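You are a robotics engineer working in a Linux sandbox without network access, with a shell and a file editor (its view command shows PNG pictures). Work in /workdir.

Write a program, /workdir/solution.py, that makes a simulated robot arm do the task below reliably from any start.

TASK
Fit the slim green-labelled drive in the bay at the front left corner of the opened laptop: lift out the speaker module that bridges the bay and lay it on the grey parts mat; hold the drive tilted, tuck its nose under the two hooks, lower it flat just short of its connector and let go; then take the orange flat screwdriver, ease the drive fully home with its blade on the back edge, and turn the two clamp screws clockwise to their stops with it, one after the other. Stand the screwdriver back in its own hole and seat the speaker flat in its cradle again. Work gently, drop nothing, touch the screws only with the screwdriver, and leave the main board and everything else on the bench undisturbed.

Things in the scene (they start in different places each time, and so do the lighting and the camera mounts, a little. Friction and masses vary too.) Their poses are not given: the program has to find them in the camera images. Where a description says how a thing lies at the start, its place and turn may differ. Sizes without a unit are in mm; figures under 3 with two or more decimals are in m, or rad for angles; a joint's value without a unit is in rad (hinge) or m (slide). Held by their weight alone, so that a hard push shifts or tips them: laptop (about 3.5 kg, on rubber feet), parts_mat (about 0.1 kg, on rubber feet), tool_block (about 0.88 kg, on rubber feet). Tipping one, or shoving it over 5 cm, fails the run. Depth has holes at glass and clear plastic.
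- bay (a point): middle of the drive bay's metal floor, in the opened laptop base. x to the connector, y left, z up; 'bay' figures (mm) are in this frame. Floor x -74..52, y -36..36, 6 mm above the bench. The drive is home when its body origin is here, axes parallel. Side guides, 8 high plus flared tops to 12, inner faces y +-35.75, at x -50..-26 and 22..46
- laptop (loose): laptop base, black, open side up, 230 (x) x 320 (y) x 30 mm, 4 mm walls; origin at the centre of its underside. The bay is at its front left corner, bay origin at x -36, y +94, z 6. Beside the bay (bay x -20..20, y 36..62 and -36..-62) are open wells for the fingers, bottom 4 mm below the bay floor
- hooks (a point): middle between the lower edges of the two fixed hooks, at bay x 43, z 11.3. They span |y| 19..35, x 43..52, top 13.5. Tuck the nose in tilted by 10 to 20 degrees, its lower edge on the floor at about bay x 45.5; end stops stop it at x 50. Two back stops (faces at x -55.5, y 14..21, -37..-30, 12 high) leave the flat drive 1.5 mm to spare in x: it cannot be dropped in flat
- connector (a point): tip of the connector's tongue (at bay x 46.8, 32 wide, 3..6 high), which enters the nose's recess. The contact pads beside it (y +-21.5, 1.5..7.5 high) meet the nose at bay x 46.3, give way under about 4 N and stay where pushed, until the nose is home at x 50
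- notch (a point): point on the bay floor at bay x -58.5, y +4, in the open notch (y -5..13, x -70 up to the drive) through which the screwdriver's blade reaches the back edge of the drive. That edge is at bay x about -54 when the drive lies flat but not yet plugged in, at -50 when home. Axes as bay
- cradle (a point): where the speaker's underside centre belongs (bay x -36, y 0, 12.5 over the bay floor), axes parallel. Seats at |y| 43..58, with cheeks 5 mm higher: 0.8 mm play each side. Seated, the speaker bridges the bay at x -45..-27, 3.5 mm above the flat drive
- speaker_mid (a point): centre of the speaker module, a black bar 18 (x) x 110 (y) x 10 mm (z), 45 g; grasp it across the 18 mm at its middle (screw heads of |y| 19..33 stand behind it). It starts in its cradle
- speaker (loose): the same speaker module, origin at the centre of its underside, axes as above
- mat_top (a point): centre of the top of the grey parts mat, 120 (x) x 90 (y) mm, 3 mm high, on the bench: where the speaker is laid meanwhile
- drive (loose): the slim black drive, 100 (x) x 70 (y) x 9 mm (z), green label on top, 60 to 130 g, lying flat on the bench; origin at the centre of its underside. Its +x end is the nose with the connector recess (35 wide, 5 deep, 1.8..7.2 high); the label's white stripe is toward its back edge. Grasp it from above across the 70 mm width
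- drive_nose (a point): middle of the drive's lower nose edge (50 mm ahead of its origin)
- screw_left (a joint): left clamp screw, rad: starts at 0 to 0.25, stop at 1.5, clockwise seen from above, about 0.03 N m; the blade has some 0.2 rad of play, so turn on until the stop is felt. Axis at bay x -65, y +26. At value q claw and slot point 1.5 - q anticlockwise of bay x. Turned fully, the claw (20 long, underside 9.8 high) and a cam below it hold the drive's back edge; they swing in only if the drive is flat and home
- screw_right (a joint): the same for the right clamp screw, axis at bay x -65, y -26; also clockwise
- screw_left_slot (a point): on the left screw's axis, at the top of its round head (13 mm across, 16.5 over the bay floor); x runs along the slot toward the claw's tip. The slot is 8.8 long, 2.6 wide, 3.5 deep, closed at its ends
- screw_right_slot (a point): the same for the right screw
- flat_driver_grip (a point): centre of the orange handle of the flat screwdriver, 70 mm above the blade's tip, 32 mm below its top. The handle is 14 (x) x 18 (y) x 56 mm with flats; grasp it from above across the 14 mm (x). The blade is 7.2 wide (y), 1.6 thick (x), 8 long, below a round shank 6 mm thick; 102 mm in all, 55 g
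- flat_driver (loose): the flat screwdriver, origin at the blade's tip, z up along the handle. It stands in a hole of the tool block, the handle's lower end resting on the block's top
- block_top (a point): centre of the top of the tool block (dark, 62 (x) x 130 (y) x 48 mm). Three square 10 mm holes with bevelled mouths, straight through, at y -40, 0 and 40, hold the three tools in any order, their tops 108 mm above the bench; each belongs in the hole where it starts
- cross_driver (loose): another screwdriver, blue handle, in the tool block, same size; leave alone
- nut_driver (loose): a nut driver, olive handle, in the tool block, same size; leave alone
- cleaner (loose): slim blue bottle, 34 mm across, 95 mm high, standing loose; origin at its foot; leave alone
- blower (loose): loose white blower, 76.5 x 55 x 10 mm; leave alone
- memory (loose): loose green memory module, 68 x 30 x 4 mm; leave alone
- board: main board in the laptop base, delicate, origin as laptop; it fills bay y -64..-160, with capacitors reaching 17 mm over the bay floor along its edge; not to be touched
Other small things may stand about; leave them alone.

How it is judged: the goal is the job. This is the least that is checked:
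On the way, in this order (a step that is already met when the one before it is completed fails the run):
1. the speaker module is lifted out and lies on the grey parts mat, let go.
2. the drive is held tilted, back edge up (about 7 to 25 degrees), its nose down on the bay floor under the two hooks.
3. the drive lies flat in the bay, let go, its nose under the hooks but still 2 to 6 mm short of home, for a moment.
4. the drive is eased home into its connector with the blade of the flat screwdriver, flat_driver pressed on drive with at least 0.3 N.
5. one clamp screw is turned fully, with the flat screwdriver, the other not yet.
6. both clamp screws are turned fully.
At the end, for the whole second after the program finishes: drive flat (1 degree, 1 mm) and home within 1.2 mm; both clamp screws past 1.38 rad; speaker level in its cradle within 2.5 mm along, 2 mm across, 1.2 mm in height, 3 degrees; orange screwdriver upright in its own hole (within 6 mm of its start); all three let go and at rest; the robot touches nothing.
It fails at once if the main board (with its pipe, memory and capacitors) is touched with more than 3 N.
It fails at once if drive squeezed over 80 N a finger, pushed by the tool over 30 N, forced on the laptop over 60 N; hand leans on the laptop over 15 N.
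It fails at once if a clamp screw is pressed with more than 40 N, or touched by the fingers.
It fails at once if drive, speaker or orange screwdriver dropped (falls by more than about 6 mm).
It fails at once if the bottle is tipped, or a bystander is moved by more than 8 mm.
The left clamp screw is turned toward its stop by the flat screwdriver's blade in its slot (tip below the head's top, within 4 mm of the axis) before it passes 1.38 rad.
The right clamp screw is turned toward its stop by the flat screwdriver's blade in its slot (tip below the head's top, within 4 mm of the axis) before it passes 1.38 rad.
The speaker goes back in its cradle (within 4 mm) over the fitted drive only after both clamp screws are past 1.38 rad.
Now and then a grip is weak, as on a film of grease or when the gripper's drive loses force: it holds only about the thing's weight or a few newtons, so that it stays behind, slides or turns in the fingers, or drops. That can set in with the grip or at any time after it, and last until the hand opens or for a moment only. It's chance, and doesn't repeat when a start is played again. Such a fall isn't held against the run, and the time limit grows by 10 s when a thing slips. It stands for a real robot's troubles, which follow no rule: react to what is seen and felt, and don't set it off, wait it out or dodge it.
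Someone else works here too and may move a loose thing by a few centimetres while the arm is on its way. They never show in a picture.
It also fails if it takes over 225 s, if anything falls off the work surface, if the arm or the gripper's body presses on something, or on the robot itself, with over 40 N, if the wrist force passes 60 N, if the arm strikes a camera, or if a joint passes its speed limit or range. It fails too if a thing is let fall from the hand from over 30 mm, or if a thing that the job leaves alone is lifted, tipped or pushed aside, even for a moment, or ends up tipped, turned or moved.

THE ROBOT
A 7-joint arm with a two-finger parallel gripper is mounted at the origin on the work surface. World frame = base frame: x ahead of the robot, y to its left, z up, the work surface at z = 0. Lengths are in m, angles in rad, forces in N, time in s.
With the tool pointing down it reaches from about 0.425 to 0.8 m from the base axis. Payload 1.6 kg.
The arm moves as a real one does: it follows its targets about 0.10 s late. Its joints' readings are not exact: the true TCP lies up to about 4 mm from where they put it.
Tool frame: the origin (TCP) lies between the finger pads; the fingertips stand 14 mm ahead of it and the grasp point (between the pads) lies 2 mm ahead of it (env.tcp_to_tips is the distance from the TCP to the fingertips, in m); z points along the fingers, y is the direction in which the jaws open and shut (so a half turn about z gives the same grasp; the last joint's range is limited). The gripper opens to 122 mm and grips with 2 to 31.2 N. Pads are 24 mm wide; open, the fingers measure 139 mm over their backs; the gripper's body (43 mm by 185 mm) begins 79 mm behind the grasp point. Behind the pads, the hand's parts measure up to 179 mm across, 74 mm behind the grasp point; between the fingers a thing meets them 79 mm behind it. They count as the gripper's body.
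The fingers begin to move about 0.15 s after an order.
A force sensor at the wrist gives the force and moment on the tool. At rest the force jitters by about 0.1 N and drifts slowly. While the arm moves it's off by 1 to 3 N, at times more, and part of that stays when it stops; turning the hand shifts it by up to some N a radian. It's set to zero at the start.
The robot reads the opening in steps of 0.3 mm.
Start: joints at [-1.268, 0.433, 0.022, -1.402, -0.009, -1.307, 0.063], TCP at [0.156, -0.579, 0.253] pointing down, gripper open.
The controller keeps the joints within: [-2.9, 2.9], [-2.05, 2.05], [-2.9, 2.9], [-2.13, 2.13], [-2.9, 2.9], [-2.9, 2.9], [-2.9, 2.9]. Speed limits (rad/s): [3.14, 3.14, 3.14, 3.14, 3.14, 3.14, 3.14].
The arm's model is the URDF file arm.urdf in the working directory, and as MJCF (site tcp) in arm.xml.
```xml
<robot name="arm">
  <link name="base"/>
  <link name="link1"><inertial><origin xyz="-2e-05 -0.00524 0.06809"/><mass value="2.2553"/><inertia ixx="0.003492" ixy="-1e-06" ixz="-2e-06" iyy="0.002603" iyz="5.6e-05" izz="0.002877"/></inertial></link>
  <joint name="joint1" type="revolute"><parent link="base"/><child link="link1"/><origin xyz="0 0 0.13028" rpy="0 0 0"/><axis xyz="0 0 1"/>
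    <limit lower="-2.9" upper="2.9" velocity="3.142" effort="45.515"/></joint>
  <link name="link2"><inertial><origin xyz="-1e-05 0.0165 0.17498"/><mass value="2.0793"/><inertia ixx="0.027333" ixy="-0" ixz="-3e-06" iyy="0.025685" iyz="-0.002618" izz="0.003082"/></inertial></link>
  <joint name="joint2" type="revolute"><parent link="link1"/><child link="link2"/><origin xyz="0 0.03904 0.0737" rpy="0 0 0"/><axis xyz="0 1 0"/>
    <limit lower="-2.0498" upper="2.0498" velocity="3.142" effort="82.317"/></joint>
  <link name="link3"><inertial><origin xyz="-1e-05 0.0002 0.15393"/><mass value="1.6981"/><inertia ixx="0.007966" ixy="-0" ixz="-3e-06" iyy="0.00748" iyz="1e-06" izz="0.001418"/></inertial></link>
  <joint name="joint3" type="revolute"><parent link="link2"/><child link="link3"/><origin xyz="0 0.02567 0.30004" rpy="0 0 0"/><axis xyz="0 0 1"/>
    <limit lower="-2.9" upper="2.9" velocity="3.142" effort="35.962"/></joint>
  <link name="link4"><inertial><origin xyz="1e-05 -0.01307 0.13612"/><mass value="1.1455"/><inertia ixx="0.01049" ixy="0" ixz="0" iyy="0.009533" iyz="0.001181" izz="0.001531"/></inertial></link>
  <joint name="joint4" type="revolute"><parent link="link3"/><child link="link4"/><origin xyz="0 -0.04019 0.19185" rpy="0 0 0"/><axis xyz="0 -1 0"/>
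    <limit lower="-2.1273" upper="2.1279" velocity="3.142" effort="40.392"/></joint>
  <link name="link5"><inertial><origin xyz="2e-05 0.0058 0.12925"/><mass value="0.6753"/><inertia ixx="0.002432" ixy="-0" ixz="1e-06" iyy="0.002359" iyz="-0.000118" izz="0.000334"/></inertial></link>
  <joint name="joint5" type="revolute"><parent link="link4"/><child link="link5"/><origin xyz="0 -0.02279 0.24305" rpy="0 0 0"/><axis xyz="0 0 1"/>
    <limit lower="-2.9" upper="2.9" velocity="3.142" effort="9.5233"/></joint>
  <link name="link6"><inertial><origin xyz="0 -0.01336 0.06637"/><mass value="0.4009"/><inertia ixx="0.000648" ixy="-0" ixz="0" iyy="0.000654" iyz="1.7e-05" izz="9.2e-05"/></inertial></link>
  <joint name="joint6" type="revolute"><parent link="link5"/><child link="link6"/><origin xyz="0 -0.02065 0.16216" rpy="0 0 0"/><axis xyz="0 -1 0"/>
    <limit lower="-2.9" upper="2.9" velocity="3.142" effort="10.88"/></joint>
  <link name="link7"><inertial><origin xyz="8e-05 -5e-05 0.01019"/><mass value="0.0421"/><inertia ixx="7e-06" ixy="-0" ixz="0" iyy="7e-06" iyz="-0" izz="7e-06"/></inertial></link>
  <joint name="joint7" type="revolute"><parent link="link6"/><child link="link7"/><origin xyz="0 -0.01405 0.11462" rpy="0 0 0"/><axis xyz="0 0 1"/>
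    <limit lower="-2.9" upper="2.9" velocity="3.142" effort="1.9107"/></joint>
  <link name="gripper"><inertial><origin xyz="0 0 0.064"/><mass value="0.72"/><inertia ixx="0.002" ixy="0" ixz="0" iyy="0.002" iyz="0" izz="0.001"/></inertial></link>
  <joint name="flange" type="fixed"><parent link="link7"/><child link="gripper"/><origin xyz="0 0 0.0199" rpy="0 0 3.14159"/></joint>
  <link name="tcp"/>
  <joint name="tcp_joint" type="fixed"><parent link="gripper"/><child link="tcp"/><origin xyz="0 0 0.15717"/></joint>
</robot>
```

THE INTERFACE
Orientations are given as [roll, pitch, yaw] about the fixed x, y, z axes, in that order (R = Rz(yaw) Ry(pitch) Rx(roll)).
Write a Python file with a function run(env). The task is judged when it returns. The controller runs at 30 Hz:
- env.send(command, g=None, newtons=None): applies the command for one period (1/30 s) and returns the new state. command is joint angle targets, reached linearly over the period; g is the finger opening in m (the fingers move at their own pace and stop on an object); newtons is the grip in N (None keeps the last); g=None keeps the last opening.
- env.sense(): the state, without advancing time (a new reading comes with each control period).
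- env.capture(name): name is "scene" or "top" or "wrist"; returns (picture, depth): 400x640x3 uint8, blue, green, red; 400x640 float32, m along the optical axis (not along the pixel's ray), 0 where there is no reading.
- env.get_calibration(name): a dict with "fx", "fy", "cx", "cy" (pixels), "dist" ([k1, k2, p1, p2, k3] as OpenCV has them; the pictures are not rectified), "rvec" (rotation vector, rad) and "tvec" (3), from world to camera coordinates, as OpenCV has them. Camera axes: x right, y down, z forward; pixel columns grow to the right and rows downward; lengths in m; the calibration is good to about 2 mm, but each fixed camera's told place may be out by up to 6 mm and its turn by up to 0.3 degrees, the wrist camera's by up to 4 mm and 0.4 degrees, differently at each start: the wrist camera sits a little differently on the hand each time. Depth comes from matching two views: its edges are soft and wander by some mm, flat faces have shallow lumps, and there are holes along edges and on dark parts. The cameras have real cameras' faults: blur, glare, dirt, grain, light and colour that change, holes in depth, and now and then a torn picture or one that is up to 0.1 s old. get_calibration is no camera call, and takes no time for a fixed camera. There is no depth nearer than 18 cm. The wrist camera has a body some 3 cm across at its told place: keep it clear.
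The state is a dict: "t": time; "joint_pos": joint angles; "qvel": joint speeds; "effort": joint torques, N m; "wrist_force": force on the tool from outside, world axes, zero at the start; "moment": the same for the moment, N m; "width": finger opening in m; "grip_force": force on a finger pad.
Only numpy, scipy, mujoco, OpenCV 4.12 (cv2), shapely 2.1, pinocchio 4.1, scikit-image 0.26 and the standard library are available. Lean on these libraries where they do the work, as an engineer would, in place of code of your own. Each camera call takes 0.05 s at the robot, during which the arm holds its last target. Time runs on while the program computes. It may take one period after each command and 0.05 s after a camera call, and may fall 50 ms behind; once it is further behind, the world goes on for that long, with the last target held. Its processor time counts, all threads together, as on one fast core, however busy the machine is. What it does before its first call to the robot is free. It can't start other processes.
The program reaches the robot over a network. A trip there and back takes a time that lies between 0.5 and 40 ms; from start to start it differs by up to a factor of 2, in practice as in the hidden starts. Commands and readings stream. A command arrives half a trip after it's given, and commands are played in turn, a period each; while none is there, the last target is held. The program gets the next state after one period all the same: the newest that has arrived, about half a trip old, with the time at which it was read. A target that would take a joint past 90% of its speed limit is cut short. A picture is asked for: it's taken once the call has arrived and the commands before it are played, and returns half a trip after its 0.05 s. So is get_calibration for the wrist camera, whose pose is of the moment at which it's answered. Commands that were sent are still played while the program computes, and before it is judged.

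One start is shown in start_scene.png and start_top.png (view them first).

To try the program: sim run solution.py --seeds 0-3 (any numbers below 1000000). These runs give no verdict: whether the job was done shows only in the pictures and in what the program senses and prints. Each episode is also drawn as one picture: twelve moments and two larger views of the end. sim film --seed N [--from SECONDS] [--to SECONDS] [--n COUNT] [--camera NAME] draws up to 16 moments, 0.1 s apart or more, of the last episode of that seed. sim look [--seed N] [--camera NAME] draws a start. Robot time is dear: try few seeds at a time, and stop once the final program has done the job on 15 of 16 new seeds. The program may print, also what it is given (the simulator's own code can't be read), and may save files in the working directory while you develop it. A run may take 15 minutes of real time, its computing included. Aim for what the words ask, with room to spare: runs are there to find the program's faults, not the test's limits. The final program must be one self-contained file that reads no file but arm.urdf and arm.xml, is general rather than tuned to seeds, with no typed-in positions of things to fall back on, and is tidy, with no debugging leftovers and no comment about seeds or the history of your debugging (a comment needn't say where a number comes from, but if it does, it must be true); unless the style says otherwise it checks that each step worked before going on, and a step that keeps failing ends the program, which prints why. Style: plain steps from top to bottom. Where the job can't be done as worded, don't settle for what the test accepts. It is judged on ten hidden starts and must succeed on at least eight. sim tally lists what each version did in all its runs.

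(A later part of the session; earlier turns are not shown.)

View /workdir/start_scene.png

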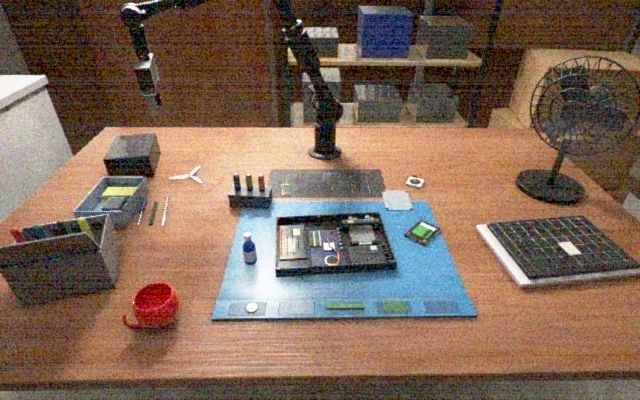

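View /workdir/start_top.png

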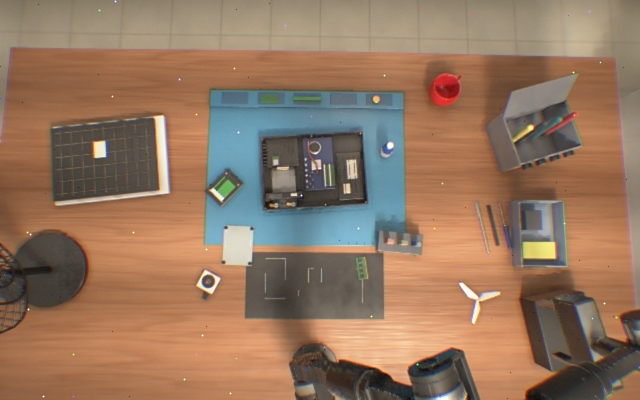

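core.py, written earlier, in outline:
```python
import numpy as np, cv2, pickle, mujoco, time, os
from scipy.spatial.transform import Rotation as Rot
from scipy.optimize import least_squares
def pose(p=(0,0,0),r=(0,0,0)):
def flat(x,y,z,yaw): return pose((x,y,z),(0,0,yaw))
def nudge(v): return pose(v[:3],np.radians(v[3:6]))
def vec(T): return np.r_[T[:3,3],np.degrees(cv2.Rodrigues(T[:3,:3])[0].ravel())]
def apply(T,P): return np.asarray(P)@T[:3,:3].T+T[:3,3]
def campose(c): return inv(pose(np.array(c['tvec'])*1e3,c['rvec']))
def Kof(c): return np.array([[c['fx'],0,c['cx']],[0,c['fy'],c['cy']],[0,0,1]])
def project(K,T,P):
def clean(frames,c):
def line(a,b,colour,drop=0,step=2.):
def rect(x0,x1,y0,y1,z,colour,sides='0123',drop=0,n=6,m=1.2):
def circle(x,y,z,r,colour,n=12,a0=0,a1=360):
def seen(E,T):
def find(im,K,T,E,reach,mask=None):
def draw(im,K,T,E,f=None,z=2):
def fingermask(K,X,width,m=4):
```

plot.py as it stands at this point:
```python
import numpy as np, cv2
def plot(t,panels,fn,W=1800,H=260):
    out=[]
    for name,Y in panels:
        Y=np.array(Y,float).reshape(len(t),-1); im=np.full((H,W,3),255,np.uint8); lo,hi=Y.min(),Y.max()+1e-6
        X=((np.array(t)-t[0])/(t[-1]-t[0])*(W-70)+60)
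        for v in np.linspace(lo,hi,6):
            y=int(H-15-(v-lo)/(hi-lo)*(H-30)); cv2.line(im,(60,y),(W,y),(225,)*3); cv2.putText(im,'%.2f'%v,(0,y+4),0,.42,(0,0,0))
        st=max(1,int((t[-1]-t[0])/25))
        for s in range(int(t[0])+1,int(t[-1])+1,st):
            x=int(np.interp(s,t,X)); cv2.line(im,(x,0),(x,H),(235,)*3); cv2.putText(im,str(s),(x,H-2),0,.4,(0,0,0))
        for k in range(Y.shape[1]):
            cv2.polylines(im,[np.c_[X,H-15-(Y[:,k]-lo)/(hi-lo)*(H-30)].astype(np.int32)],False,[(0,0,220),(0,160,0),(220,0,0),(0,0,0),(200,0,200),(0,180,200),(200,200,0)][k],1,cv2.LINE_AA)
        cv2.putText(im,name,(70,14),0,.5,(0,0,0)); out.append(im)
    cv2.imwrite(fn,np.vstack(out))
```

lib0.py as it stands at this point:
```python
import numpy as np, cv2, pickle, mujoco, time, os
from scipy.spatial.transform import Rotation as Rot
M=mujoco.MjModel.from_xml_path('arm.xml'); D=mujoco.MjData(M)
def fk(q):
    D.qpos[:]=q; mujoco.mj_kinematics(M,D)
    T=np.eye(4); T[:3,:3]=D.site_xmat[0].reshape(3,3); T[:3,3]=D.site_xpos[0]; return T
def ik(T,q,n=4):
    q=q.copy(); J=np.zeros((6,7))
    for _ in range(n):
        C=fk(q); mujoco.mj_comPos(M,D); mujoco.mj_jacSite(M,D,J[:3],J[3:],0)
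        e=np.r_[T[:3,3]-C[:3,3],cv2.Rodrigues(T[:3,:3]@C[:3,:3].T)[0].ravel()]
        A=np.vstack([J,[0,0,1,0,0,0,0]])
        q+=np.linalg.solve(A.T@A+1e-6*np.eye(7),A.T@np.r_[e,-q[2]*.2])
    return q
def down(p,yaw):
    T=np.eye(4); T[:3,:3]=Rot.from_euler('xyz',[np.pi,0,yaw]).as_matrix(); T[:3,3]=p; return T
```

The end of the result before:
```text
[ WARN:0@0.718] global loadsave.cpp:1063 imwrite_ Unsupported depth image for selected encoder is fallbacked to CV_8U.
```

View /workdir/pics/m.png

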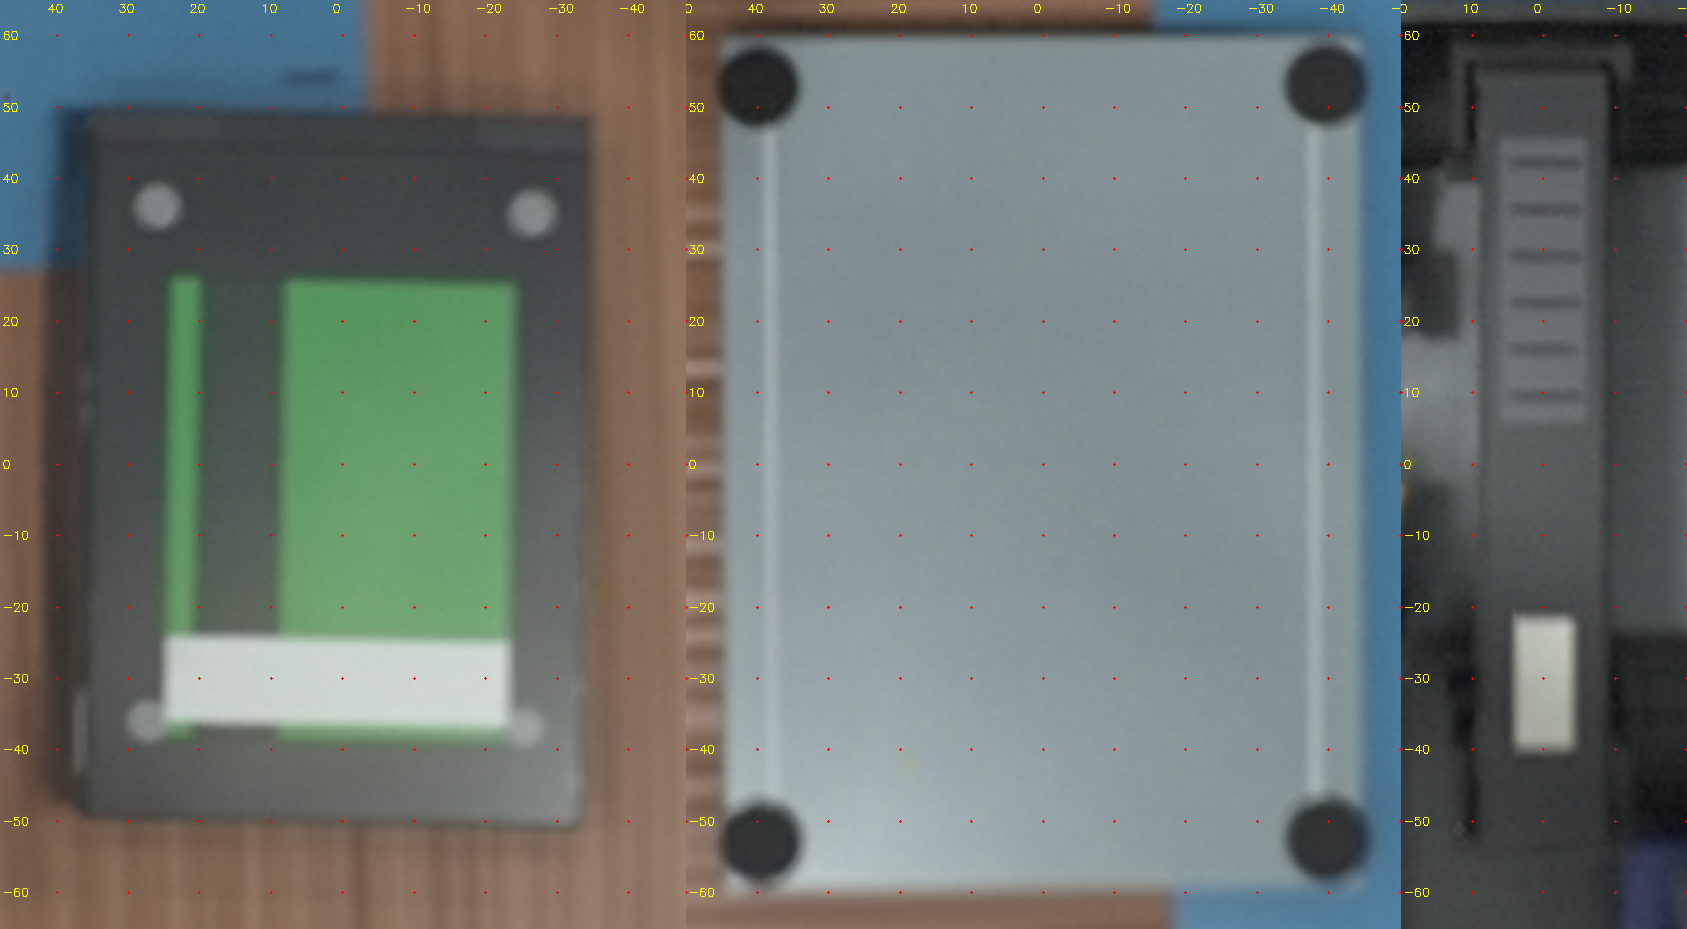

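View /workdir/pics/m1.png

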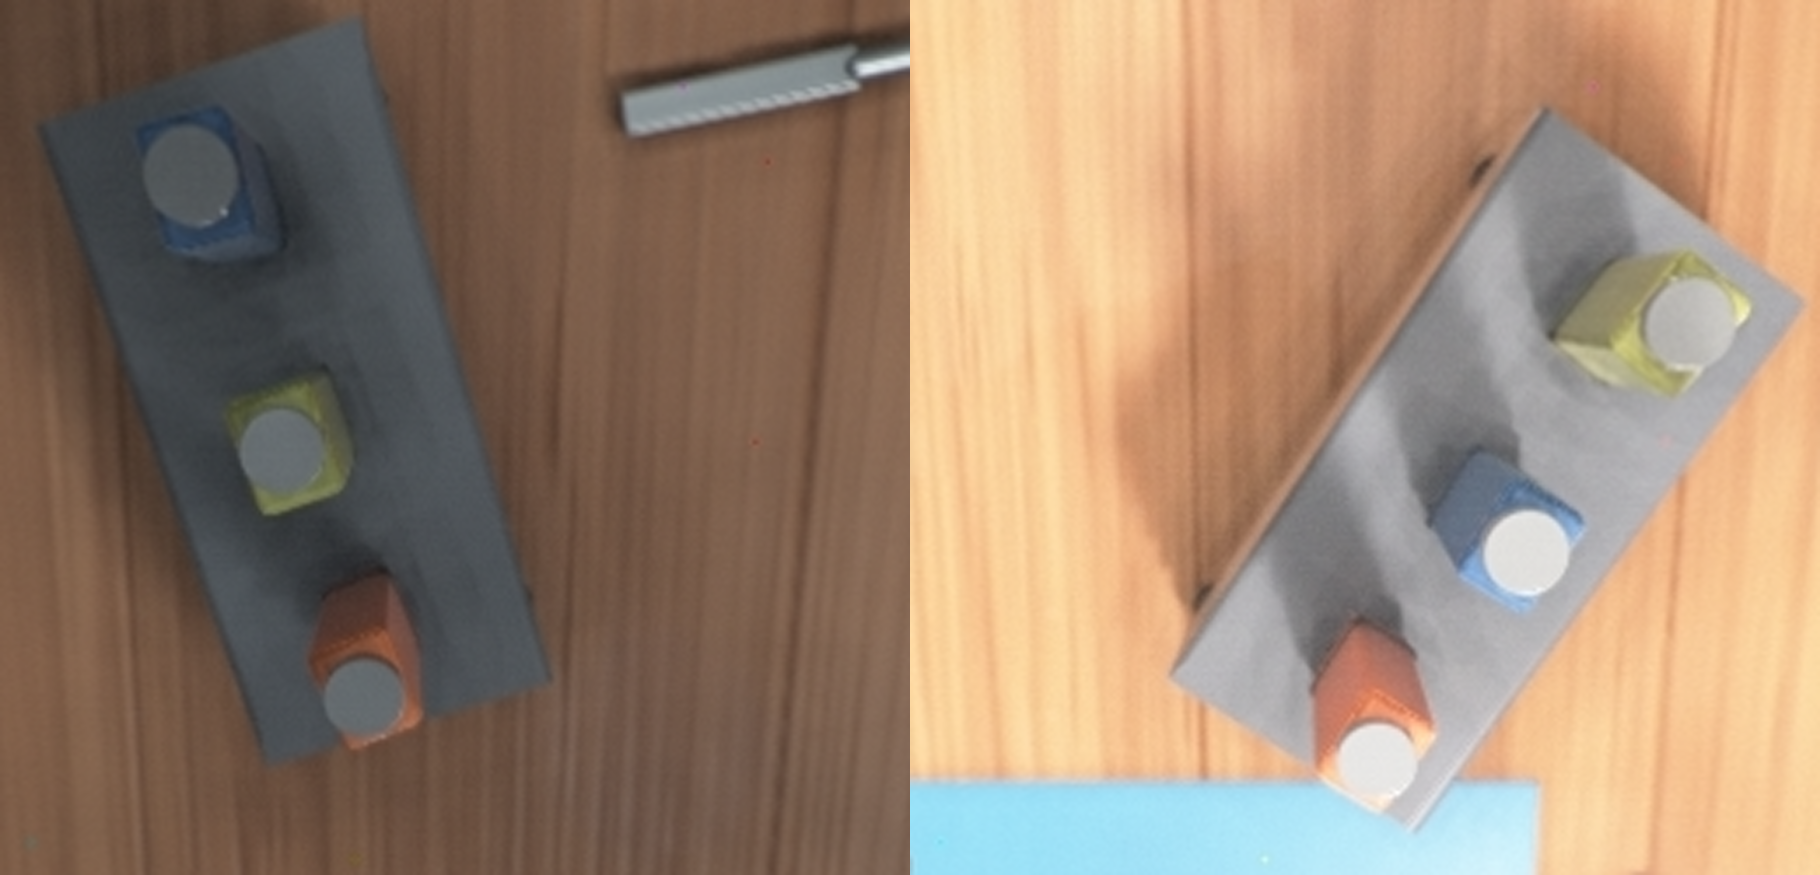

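```bash
cd /workdir; cat > probe3.py <<'E'
import pickle,time
def run(env):
    out={n:(env.get_calibration(n),[env.capture(n) for _ in range(3)]) for n in ('scene','top')}
    f='d/p3_%.4f.pkl'%out['top'][0]['tvec'][1]; print(f); pickle.dump(out,open(f,'wb'))
E
sim run probe3.py --seeds 2-15 | grep -E "^seed .*ran|d/p3" | paste - - | awk '{print $2,$NF}' | tee d/p3.txt
```

```text
2: d/p3_0.5033.pkl
3: d/p3_0.4824.pkl
4: d/p3_0.5047.pkl
5: d/p3_0.4916.pkl
6: d/p3_0.5051.pkl
7: d/p3_0.4994.pkl
8: d/p3_0.4967.pkl
9: d/p3_0.5098.pkl
10: d/p3_0.4781.pkl
11: d/p3_0.4974.pkl
12: d/p3_0.4980.pkl
13: d/p3_0.5021.pkl
14: d/p3_0.4783.pkl
15: d/p3_0.4880.pkl
```

```bash
cd /workdir; cat > co.py <<'E'
from core import *
import glob
MIX=np.float32([[1/3,1/3,1/3],[-1,2,-1],[.7,0,-.7]])
def tones(im): return cv2.transform(im,MIX)
def greyness(im): return im.min(2)/(im.max(2)+20)*100+.25*im.mean(2)
def heights(depth,K,c,C):
    mp=cv2.initUndistortRectifyMap(K,c['dist'],None,K,(640,400),cv2.CV_32FC1); d=cv2.remap(depth,*mp,cv2.INTER_NEAREST)*1e3
    u,v=np.meshgrid(np.arange(640),np.arange(400)); z=(np.dstack([u,v,u*0+1])@(C[2,:3]@inv(K)))*d+C[2,3]
    return cv2.medianBlur(np.where(d>0,np.clip(z,0,70),0).astype(np.float32),3)
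def paint(sk,res):
    (x0,x1,y0,y1,_)=sk[0]; k=4; r=res/k; nx,ny=int((x1-x0)/res),int((y1-y0)/res)
    x,y=np.meshgrid(x0+(np.arange(nx*k)+.5)*r,y0+(np.arange(ny*k)+.5)*r); im=np.zeros(x.shape+(np.size(sk[0][4]),),np.float32)
    for a,b,c,d,col in sk: im[(x>=a)&(x<=b)&(y>=c)&(y<=d)]=col
    return cv2.resize(im,(nx,ny),interpolation=cv2.INTER_AREA)
BLACK,WHITE,STEEL,NAVY,LEAF=(60,60,60),(210,210,210),(150,150,150),(125,80,75),(90,155,85)
LAPTOP=[(-79,151,-254,66,BLACK),(-20,43,-36,36,STEEL),(47,54,-18,18,WHITE),(61,91,10,32,LEAF),(64,80,13,29,WHITE),(-22,142,-154,-65,NAVY),(41,71,-119,-89,WHITE),(-14,54,-158,-126,LEAF),(-14,54,-131,-126,WHITE),(-14,54,-146,-141,WHITE),(8,66,-218,-190,STEEL),(-36,-6,-196,-176,STEEL),(-71,-59,20,32,WHITE),(-71,-59,-32,-20,WHITE)]
DRIVE=[(-50,50,-35,35,BLACK),(-38,26,-24,8,LEAF),(-38,26,20,24,LEAF),(-36,-24,-24,24,WHITE)]
MAT=[(-72,72,-57,57,0),(-60,60,-45,45,1)]+[(x-5,x+5,y-5,y+5,0) for x in (-53,53) for y in (-40,40)]
BLOCK=[(-50,50,-85,85,0),(-31,31,-65,65,48),(-8,8,-50,50,70)]
def match(F,K,C,sk,z,centre,span,yaws,res,feat=None,n=3):
    t=paint(sk,res); t=feat(t) if feat else t; x0,x1,y0,y1=sk[0][:4]
    half=span+np.hypot(max(-x0,x1),max(-y0,y1)); a=np.arange(-half,half,res); x,y=np.meshgrid(a,a)
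    top=cv2.remap(F,project(K,inv(C),np.dstack([x+centre[0],y+centre[1],x*0+z])).astype(np.float32),None,cv2.INTER_LINEAR,borderMode=cv2.BORDER_REPLICATE)
    out=[]
    for yaw in yaws:
        m=half/res; A=cv2.getRotationMatrix2D((m,m),np.degrees(yaw),1)
        s=cv2.matchTemplate(cv2.warpAffine(top,A,top.shape[:2],borderMode=cv2.BORDER_REPLICATE),t,cv2.TM_CCOEFF_NORMED)
        for _ in range(n):
            _,v,_,(i,j)=cv2.minMaxLoc(s); cv2.circle(s,(i,j),int(40/res),-1,-1)
            T=flat(*centre,0,yaw)@flat(a[i]-x0-res/2,a[j]-y0-res/2,0,0)
            if 330<np.hypot(*T[:2,3])<850 and T[0,3]>150: out.append((v,T))
    out.sort(key=lambda o:-o[0]); keep=[]
    for v,T in out:
        if all(np.linalg.norm(T[:2,3]-k[1][:2,3])>50 for k in keep): keep.append((v,T))
    return keep[:n]
if __name__=='__main__':
  cv2.setNumThreads(1)
  for f in sorted(glob.glob('d/p0_*'))+[l.split()[1] for l in open('d/p3.txt')]:
    o=pickle.load(open(f,'rb')); print(f)
    for cam in ('top','scene'):
        c,fr=o[cam]; im=clean([x[0] for x in fr],c); K=Kof(c); C=campose(c); t0=time.process_time(); s=''
        for F,sk,z,yaws,res,ft in ((tones(im),LAPTOP,8,np.arange(-180,180,6),6,tones),(tones(im),DRIVE,9,np.arange(-180,180,12),4,tones),(greyness(im),MAT,3,np.arange(-90,90,7.5),4,None),(heights(np.median([x[1] for x in fr],0),K,c,C),BLOCK,48,np.arange(-90,90,7.5),5,None)):
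            r=match(F,K,C,sk,z,(500,0),560,np.radians(yaws),res,ft)
            s+=' | %.2f/%.2f %4d %4d %4d'%(r[0][0],r[1][0] if len(r)>1 else 0,*r[0][1][:2,3],vec(r[0][1])[5])
        print('  ',cam.ljust(5),s,'%.1fs'%(time.process_time()-t0))
E
OMP_NUM_THREADS=1 python3 co.py
```

```text
d/p0_19307177.pkl
   top    | 0.71/0.32  557  206    5 | 0.89/0.46  362  377  -96 | 0.93/0.64  518  363    0 | 1.00/1.00  498 -158  -90 1.3s
   scene  | 0.51/0.32  557  200    5 | 0.78/0.48  369  364  -96 | 0.86/0.64  526  355    0 | 1.00/1.00  734 -323  -52 1.3s
d/p0_19308026.pkl
   top    | 0.61/0.29  527  143   -5 | 0.90/0.43  612  286   23 | 0.92/0.63  335  359   -7 | 0.92/0.73  388 -357  -37 1.3s
   scene  | 0.65/0.31  497  140   -5 | 0.80/0.48  594  287   23 | 0.90/0.67  311  362   -7 | 0.81/0.76  491  146  -15 1.4s
d/p3_0.5033.pkl
   top    | 0.70/0.27  607   44   -5 | 0.92/0.45  626  226  168 | 0.92/0.70  352  250    7 | 0.94/0.75  503 -301    0 1.4s
   scene  | 0.69/0.31  589   46   -5 | 0.86/0.49  619  232  168 | 0.85/0.55  342  255    0 | 1.00/1.00  578  304  -67 1.3s
d/p3_0.4824.pkl
   top    | 0.70/0.28  530  -16    0 | 0.88/0.45  681  225  -84 | 0.92/0.62  498  366    7 | 0.95/0.92  166  652  -15 1.5s
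   scene  | 0.69/0.31  524  -10    0 | 0.84/0.53  685  225  -84 | 0.91/0.63  497  370    7 | 0.83/0.78  508  -11    0 1.4s
d/p3_0.5047.pkl
   top    | 0.73/0.29  548  171   -5 | 0.89/0.44  340  395   60 | 0.93/0.59  578  323    0 | 1.00/1.00  198 -373  -90 1.5s
   scene  | 0.49/0.32  530  167   -5 | 0.81/0.41  320  393   60 | 0.91/0.66  566  327    0 | 0.78/0.78  521  172   -7 1.4s
d/p3_0.4916.pkl
   top    | 0.70/0.31  548   50   -5 | 0.91/0.46  529  362 -144 | 0.84/0.69  367  316    7 | 1.00/1.00  628 -393  -90 1.3s
   scene  | 0.63/0.32  541   45   -5 | 0.84/0.50  526  360 -144 | 0.91/0.55  360  311    7 | 0.80/0.75  523   53    0 1.3s
d/p3_0.5051.pkl
   top    | 0.65/0.29  512  -28    0 | 0.90/0.42  473  331   72 | 0.93/0.56  341  272    7 | 1.00/1.00  346  387  -52 1.3s
   scene  | 0.42/0.31  521  -30   -5 | 0.80/0.45  478  334   72 | 0.85/0.68  341  272    7 | 1.00/1.00  164 -340  -15 1.3s
d/p3_0.4994.pkl
   top    | 0.69/0.28  502   79   -5 | 0.92/0.44  481  235  -36 | 0.93/0.60  614  335    0 | 1.00/1.00  193 -403  -90 1.3s
   scene  | 0.64/0.33  490   80   -5 | 0.84/0.48  472  242  -36 | 0.93/0.64  606  347    0 | 0.83/0.82  475   87   -7 1.3s
d/p3_0.4967.pkl
   top    | 0.67/0.27  549   54    5 | 0.91/0.45  502  241 -168 | 0.94/0.63  314  343    0 | 0.93/0.78  463 -351    0 1.4s
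   scene  | 0.58/0.30  554   61    0 | 0.80/0.45  510  243 -168 | 0.90/0.68  326  343    0 | 1.00/1.00  388  -23  -90 1.3s
d/p3_0.5098.pkl
   top    | 0.68/0.28  570  135    5 | 0.86/0.45  549  380  180 | 0.83/0.67  341  389    7 | 1.00/1.00  197 -318  -67 1.3s
   scene  | 0.60/0.30  552  139    5 | 0.81/0.48  537  380  180 | 0.91/0.62  329  392    7 | 1.00/1.00  217 -392  -60 1.3s
d/p3_0.4781.pkl
   top    | 0.71/0.29  531  124   -5 | 0.91/0.44  413  286  119 | 0.93/0.62  603  335    7 | 1.00/1.00  583 -353  -90 1.3s
   scene  | 0.62/0.30  526  131   -5 | 0.84/0.43  414  291  119 | 0.86/0.63  606  343    7 | 0.79/0.76  510  128   -7 1.3s
d/p3_0.4974.pkl
   top    | 0.40/0.29  500   -4   -5 | 0.88/0.45  362  221   36 | 0.93/0.70  543  359    7 | 0.91/0.80  409 -412  -22 1.3s
   scene  | 0.47/0.30  493   -9   -5 | 0.82/0.43  364  218   36 | 0.92/0.75  548  356    7 | 0.83/0.76  489    5   -7 1.3s
d/p3_0.4980.pkl
   top    | 0.69/0.28  509  199   -5 | 0.92/0.40  395  383 -144 | 0.91/0.62  566  371    0 | 1.00/1.00  572 -504  -67 1.3s
   scene  | 0.69/0.29  509  199   -5 | 0.83/0.46  405  376 -144 | 0.93/0.69  574  367    0 | 1.00/1.00  343   86  -90 1.2s
d/p3_0.5021.pkl
   top    | 0.62/0.29  553  158   -5 | 0.89/0.43  367  302   72 | 0.90/0.70  610  307    0 | 1.00/1.00  198 -343  -90 1.3s
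   scene  | 0.65/0.29  535  160   -5 | 0.79/0.48  362  300   72 | 0.92/0.59  602  299    0 | 1.00/1.00  225  473  -37 1.3s
d/p3_0.4783.pkl
   top    | 0.64/0.28  590    4    5 | 0.89/0.45  396  215  -72 | 0.93/0.64  558  319    0 | 0.91/0.77  537 -390  -22 1.3s
   scene  | 0.68/0.37  584    4    5 | 0.83/0.47  401  212  -72 | 0.91/0.65  558  319    0 | 0.80/0.77  568    8    0 1.3s
d/p3_0.4880.pkl
   top    | 0.68/0.29  491  201   -5 | 0.90/0.43  416  370   11 | 0.94/0.61  631  335    7 | 0.92/0.77  563 -226    0 1.3s
   scene  | 0.69/0.35  491  201   -5 | 0.84/0.45  418  367    0 | 0.91/0.66  635  335    7 | 1.00/1.00  497 -412  -82 1.3s
```

```bash
cd /workdir; cat > p_head.py <<'E'
"""Fit the drive in the laptop's bay, clamp it, and put screwdriver and speaker back.

Lengths are in mm and poses are 4x4 matrices, in the frame that the joint readings give.
The fixed cameras say roughly where things are. All fine work is measured with the wrist
camera, which sees the held thing and the place where it goes in the same picture.
"""
from collections import deque

import cv2
import mujoco
import numpy as np
from numpy.linalg import inv, norm
from scipy.optimize import least_squares

cv2.setNumThreads(1)


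class Failed(Exception):
    """A step did not work."""


class Slipped(Failed):
    """The held thing has moved in the fingers or has left them."""


# ---------------------------------------------------------------- poses

def pose(x=0.0, y=0.0, z=0.0, roll=0.0, pitch=0.0, yaw=0.0):
    """A shift, and a turn given as a rotation vector in degrees."""
    T = np.eye(4)
    T[:3, :3] = cv2.Rodrigues(np.radians([roll, pitch, yaw]))[0]
    T[:3, 3] = x, y, z
    return T


def parts(T):
    """The six numbers that pose() makes T from."""
    return np.r_[T[:3, 3], np.degrees(cv2.Rodrigues(T[:3, :3])[0].ravel())]


def apply(T, points):
    return np.asarray(points, float) @ T[:3, :3].T + T[:3, 3]


def heading(T):
    return np.degrees(np.arctan2(T[1, 0], T[0, 0]))


def lean(T):
    return np.degrees(np.arccos(min(1.0, abs(T[2, 2]))))


def wrap(degrees):
    return (degrees + 180) % 360 - 180


def level(T, z):
    """T laid level at height z."""
    return pose(T[0, 3], T[1, 3], z, yaw=heading(T))


def raised(T, dz):
    return pose(z=dz) @ T


def above(x=0.0, y=0.0, z=0.0, yaw=0.0):
    """The hand pointing down, its camera side toward yaw."""
    return pose(x, y, z, yaw=yaw) @ pose(roll=180)


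E
cat > p_arm.py <<'E'
# ---------------------------------------------------------------- the arm

RATE = 30
TIPS = 14.0                     # fingertips ahead of the TCP
TCP = np.eye(4)
JOINT_LIMITS = np.array([2.9, 2.05, 2.9, 2.13, 2.9, 2.9, 2.9]) - 0.03

# Which joints make a move, and the weights of x, y, z and the turns about them.
# The big joints stick and have backlash, so small sideways moves are left to the wrist.
WHOLE_ARM = [0, 1, 3, 4, 5, 6], np.array([1, 1, 1, 300, 300, 300])
FIXED_BASE = [1, 3, 4, 5, 6], np.array([1, 1, 1, 20, 20, 300])
WRIST = [4, 5, 6], np.array([1, 1, 0, 0, 0, 300])

# The servos, as identified from the joint torques: friction (N m, and per N m of load),
# stiffness (N m/rad) and the rate (1/s) at which their integrators take over an error.
FRICTION = np.array([1.6, 1.3, 0, 1.3, 0, 0, 0])
LOAD_FRICTION = np.array([0, 0.275, 0, 0.125, 0, 0, 0])
STIFFNESS = np.array([400, 800, 1, 480, 1, 1, 1])
CATCH_UP = 5.0


class Arm:
    def __init__(self, env):
        self.env = env
        self.model = mujoco.MjModel.from_xml_path("arm.xml")
        self.data = mujoco.MjData(self.model)
        self.state = env.sense()
        self.q = np.array(self.state["joint_pos"])
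        self.boost = np.zeros(7)
        self.opening, self.newtons = 122.0, 10.0
        self.held_width = None
        self.wrenches = deque(maxlen=8)
        self.zero = np.zeros(6)

    def forward(self, q):
        self.data.qpos[:] = q
        mujoco.mj_kinematics(self.model, self.data)
        T = np.eye(4)
        T[:3, :3] = self.data.site_xmat[0].reshape(3, 3)
        T[:3, 3] = 1000 * self.data.site_xpos[0]
        return T

    @property
    def hand(self):
        return self.forward(self.state["joint_pos"])

    @property
    def target(self):
        return self.forward(self.q)

    @property
    def width(self):
        return 1000 * self.state["width"]

    def solve(self, goal, q, tip=TCP, mode=WHOLE_ARM, rounds=3):
        """Joint angles near q that bring the frame `tip`, given in the hand, to the goal."""
        joints, weights = mode
        q, jacobian = q.copy(), np.zeros((6, 7))
        for _ in range(rounds):
            now = self.forward(q) @ tip
            mujoco.mj_comPos(self.model, self.data)
            mujoco.mj_jac(self.model, self.data, jacobian[:3], jacobian[3:], now[:3, 3] / 1000,
                          self.model.site_bodyid[0])
            jacobian[:3] *= 1000
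            error = np.r_[goal[:3, 3] - now[:3, 3], np.radians(parts(goal @ inv(now))[3:])]
            step = np.linalg.lstsq(weights[:, None] * jacobian[:, joints], weights * error, rcond=None)[0]
            q[joints] += step / max(1.0, np.abs(step).max() / 0.3)
        return q

    def posture(self, goal):
        """Joint angles for a hand pose; the elbow swings out if the last joint runs short."""
        azimuth = np.arctan2(goal[1, 3], goal[0, 3])
        twist = np.radians(wrap(np.degrees(azimuth) - heading(goal)))
        for swing in (0, 0.25, -0.25, 0.5, -0.5, 0.75, -0.75):
            q = self.solve(goal, np.array([azimuth, 0.5, swing, -1.6, 0, -1.0, twist]), rounds=20)
            reached = norm(parts(inv(self.forward(q)) @ goal)) < 0.1
            if reached and (np.abs(q) < JOINT_LIMITS).all() and abs(q[6]) < 2.72:
                return q
        raise Failed(f"the place {goal[:3, 3].round()} is out of reach")

    def step(self, q):
        if (np.abs(q) > JOINT_LIMITS).any():
            raise Failed("a joint would pass its range")
        self.q = q
        self.state = self.env.send(q + self.boost, self.opening / 1000, self.newtons)
        self.boost = self.boost * np.exp(-CATCH_UP / RATE)
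        self.wrenches.append(np.r_[self.state["wrist_force"], self.state["moment"]])
        if self.held_width and self.width < self.held_width - 4:
            self.held_width = None
            raise Slipped("it has left the fingers")

    def wait(self, seconds):
        for _ in range(round(seconds * RATE)):
            self.step(self.q)

    def settle(self):
        """Wait until the hand stands still."""
        self.wait(0.13)
        trail = deque(maxlen=4)
        for _ in range(RATE):
            self.step(self.q)
            trail.append(self.hand[:3, 3])
            if len(trail) == 4 and np.ptp(trail, axis=0).max() < 0.15:
                break

    def tare(self):
        self.zero = np.mean(self.wrenches, axis=0)

    def felt(self, frame=TCP, samples=2):
        """Force and moment since the last tare, in the axes of a frame."""
        wrench = np.mean(list(self.wrenches)[-samples:], axis=0) - self.zero
        return (wrench.reshape(2, 3) @ frame[:3, :3]).ravel()

    def unstick(self, change):
        """Lead the targets so that the big joints overcome their friction at once."""
        self.data.qpos[:] = self.state["joint_pos"]
        mujoco.mj_forward(self.model, self.data)
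        load = self.data.qfrc_bias
        way = np.sign(change) * (np.abs(change) > 3e-4) * (FRICTION > 0)
        lacking = FRICTION + LOAD_FRICTION * np.abs(load) - way * (self.state["effort"] - load)
        lead = 0.85 * way * np.maximum(lacking, 0) / STIFFNESS
        if np.abs(lead).max() > 5e-4:
            for share in (0.4, 0.75):
                self.boost = share * lead
                self.step(self.q)
            self.boost = 0.85 * lead

    def travel(self, goal):
        """A long move through free space."""
        start, change = self.q, self.posture(goal) - self.q
        distance = norm(goal[:3, 3] - self.target[:3, 3])
        steps = int(RATE * max(0.5 + distance / 450, 0.3 + np.abs(change).max() / 1.35))
        for s in np.arange(1, steps + 1) / steps:
            self.step(start + change * s ** 3 * (10 - 15 * s + 6 * s * s))
        self.settle()

    def glide(self, goal, speed, tip=TCP, mode=WHOLE_ARM, turn=30.0, until=None):
        """Move `tip` straight to the goal (mm/s, degrees/s). True if `until` stopped it."""
        start = self.target @ tip
        change = parts(inv(start) @ goal)
        steady = max(norm(change[:3]) / speed, norm(change[3:]) / turn, 0.1)
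        ramp = min(steady, 0.1 + speed / 300)
        times = np.arange(0.5, np.ceil((steady + ramp) * RATE)) / RATE
        shares = np.cumsum(np.clip(np.minimum(times, times[-1] + times[0] - times) / ramp, 0, 1))
        self.unstick(self.solve(goal, self.q, tip, mode) - self.q)
        for share in shares / shares[-1]:
            self.step(self.solve(start @ pose(*share * change), self.q, tip, mode))
            if until and until():
                self.settle()
                return True
        self.settle()
        return False

    def lift(self, dz, speed=80):
        self.glide(raised(self.target, dz), speed)

    def rest_base(self):
        """Accept where the joints that carry no weight have stuck, so that they stay there."""
        self.q[[0, 2]] = self.state["joint_pos"][[0, 2]]

    def fingers(self, opening, newtons=None, wait=True):
        self.held_width = None
        self.opening, self.newtons = opening, newtons or self.newtons
        if wait:
            self.wait(0.25)
            widths = deque(maxlen=5)
            for _ in range(3 * RATE):
                self.step(self.q)
                widths.append(self.width)
                if len(widths) == 5 and np.ptp(widths) < 0.4:
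                    break


E
cat > rec.py <<'E'
import pickle, time, traceback
class Rec:
    def __init__(s,env): s.env=env; s.log=[]; s.views=[]; s.tcp_to_tips=env.tcp_to_tips
    def send(s,q,g=None,n=None):
        r=s.env.send(q,g,n); s.log.append((q.copy(),r,g)); return r
    def __getattr__(s,k): return getattr(s.env,k)
E
cat p_head.py p_arm.py rec.py > probe4.py; cat >> probe4.py <<'E'
def run(env):
    env=Rec(env); a=Arm(env); des=[]
    st=a.step
    def step(q): st(q); des.append(q.copy())
    a.step=step
    a.travel(above(560,200,100,5))
    for d,v in (([0,0,-15],12),([0,0,15],12),([15,0,0],12),([-15,0,0],12),([0,15,0],12),([0,-15,0],12),([0,0,-30],50),([0,0,30],50),([0,0,-5],4),([5,0,0],4),([0,0,5],4)):
        a.glide(pose(*d)@a.target,v); a.wait(.2)
    a.rest_base()
    for d in ([0,.5,0],[0,.5,0],[0,-.5,0],[.5,0,0],[-.5,0,0],[0,5,0],[0,-5,0]): a.glide(pose(*d)@a.target,5,mode=WRIST); a.wait(.1)
    t=a.state['t']; a.fingers(0); print(a.state['t']-t,a.width,a.state['grip_force'])
    pickle.dump((env.log,des),open('d/p4.pkl','wb'))
E
sim run probe4.py --seeds 2; python3 -c "
from plot import *; import pickle
from lib0 import fk
log,des=pickle.load(open('d/p4.pkl','rb')); log=log[80:]; des=des[80:]
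t=[s['t'] for q,s,g in log]
plot(t,[('F',[s['wrist_force'] for q,s,g in log]),('cmd',[np.clip(fk(q)[:3,3]*1e3-[560,200,100],-20,20) for q in des]),('err',[(fk(s['joint_pos'])-fk(des[max(0,i-3)]))[:3,3]*1e3 for i,(q,s,g) in enumerate(log)]),('qerr',[(s['joint_pos']-des[max(0,i-3)])*1e3 for i,(q,s,g) in enumerate(log)]),('w',[s['width'] for q,s,g in log])],'pics/m.png')"
```

View /workdir/pics/m.png

```text
seed 2: ran (31.07 s)
  peaks (forces smoothed over 0.04 s; joint_speed as a share of its limit): {'wrist_N': 1.7, 'joint_speed': 0.4}
  printed:
    1.0334000000000003 0.34900000000000003 0.0
seed 2 drawn, picture: /workdir/pics/film_20_2.png
1 run
```

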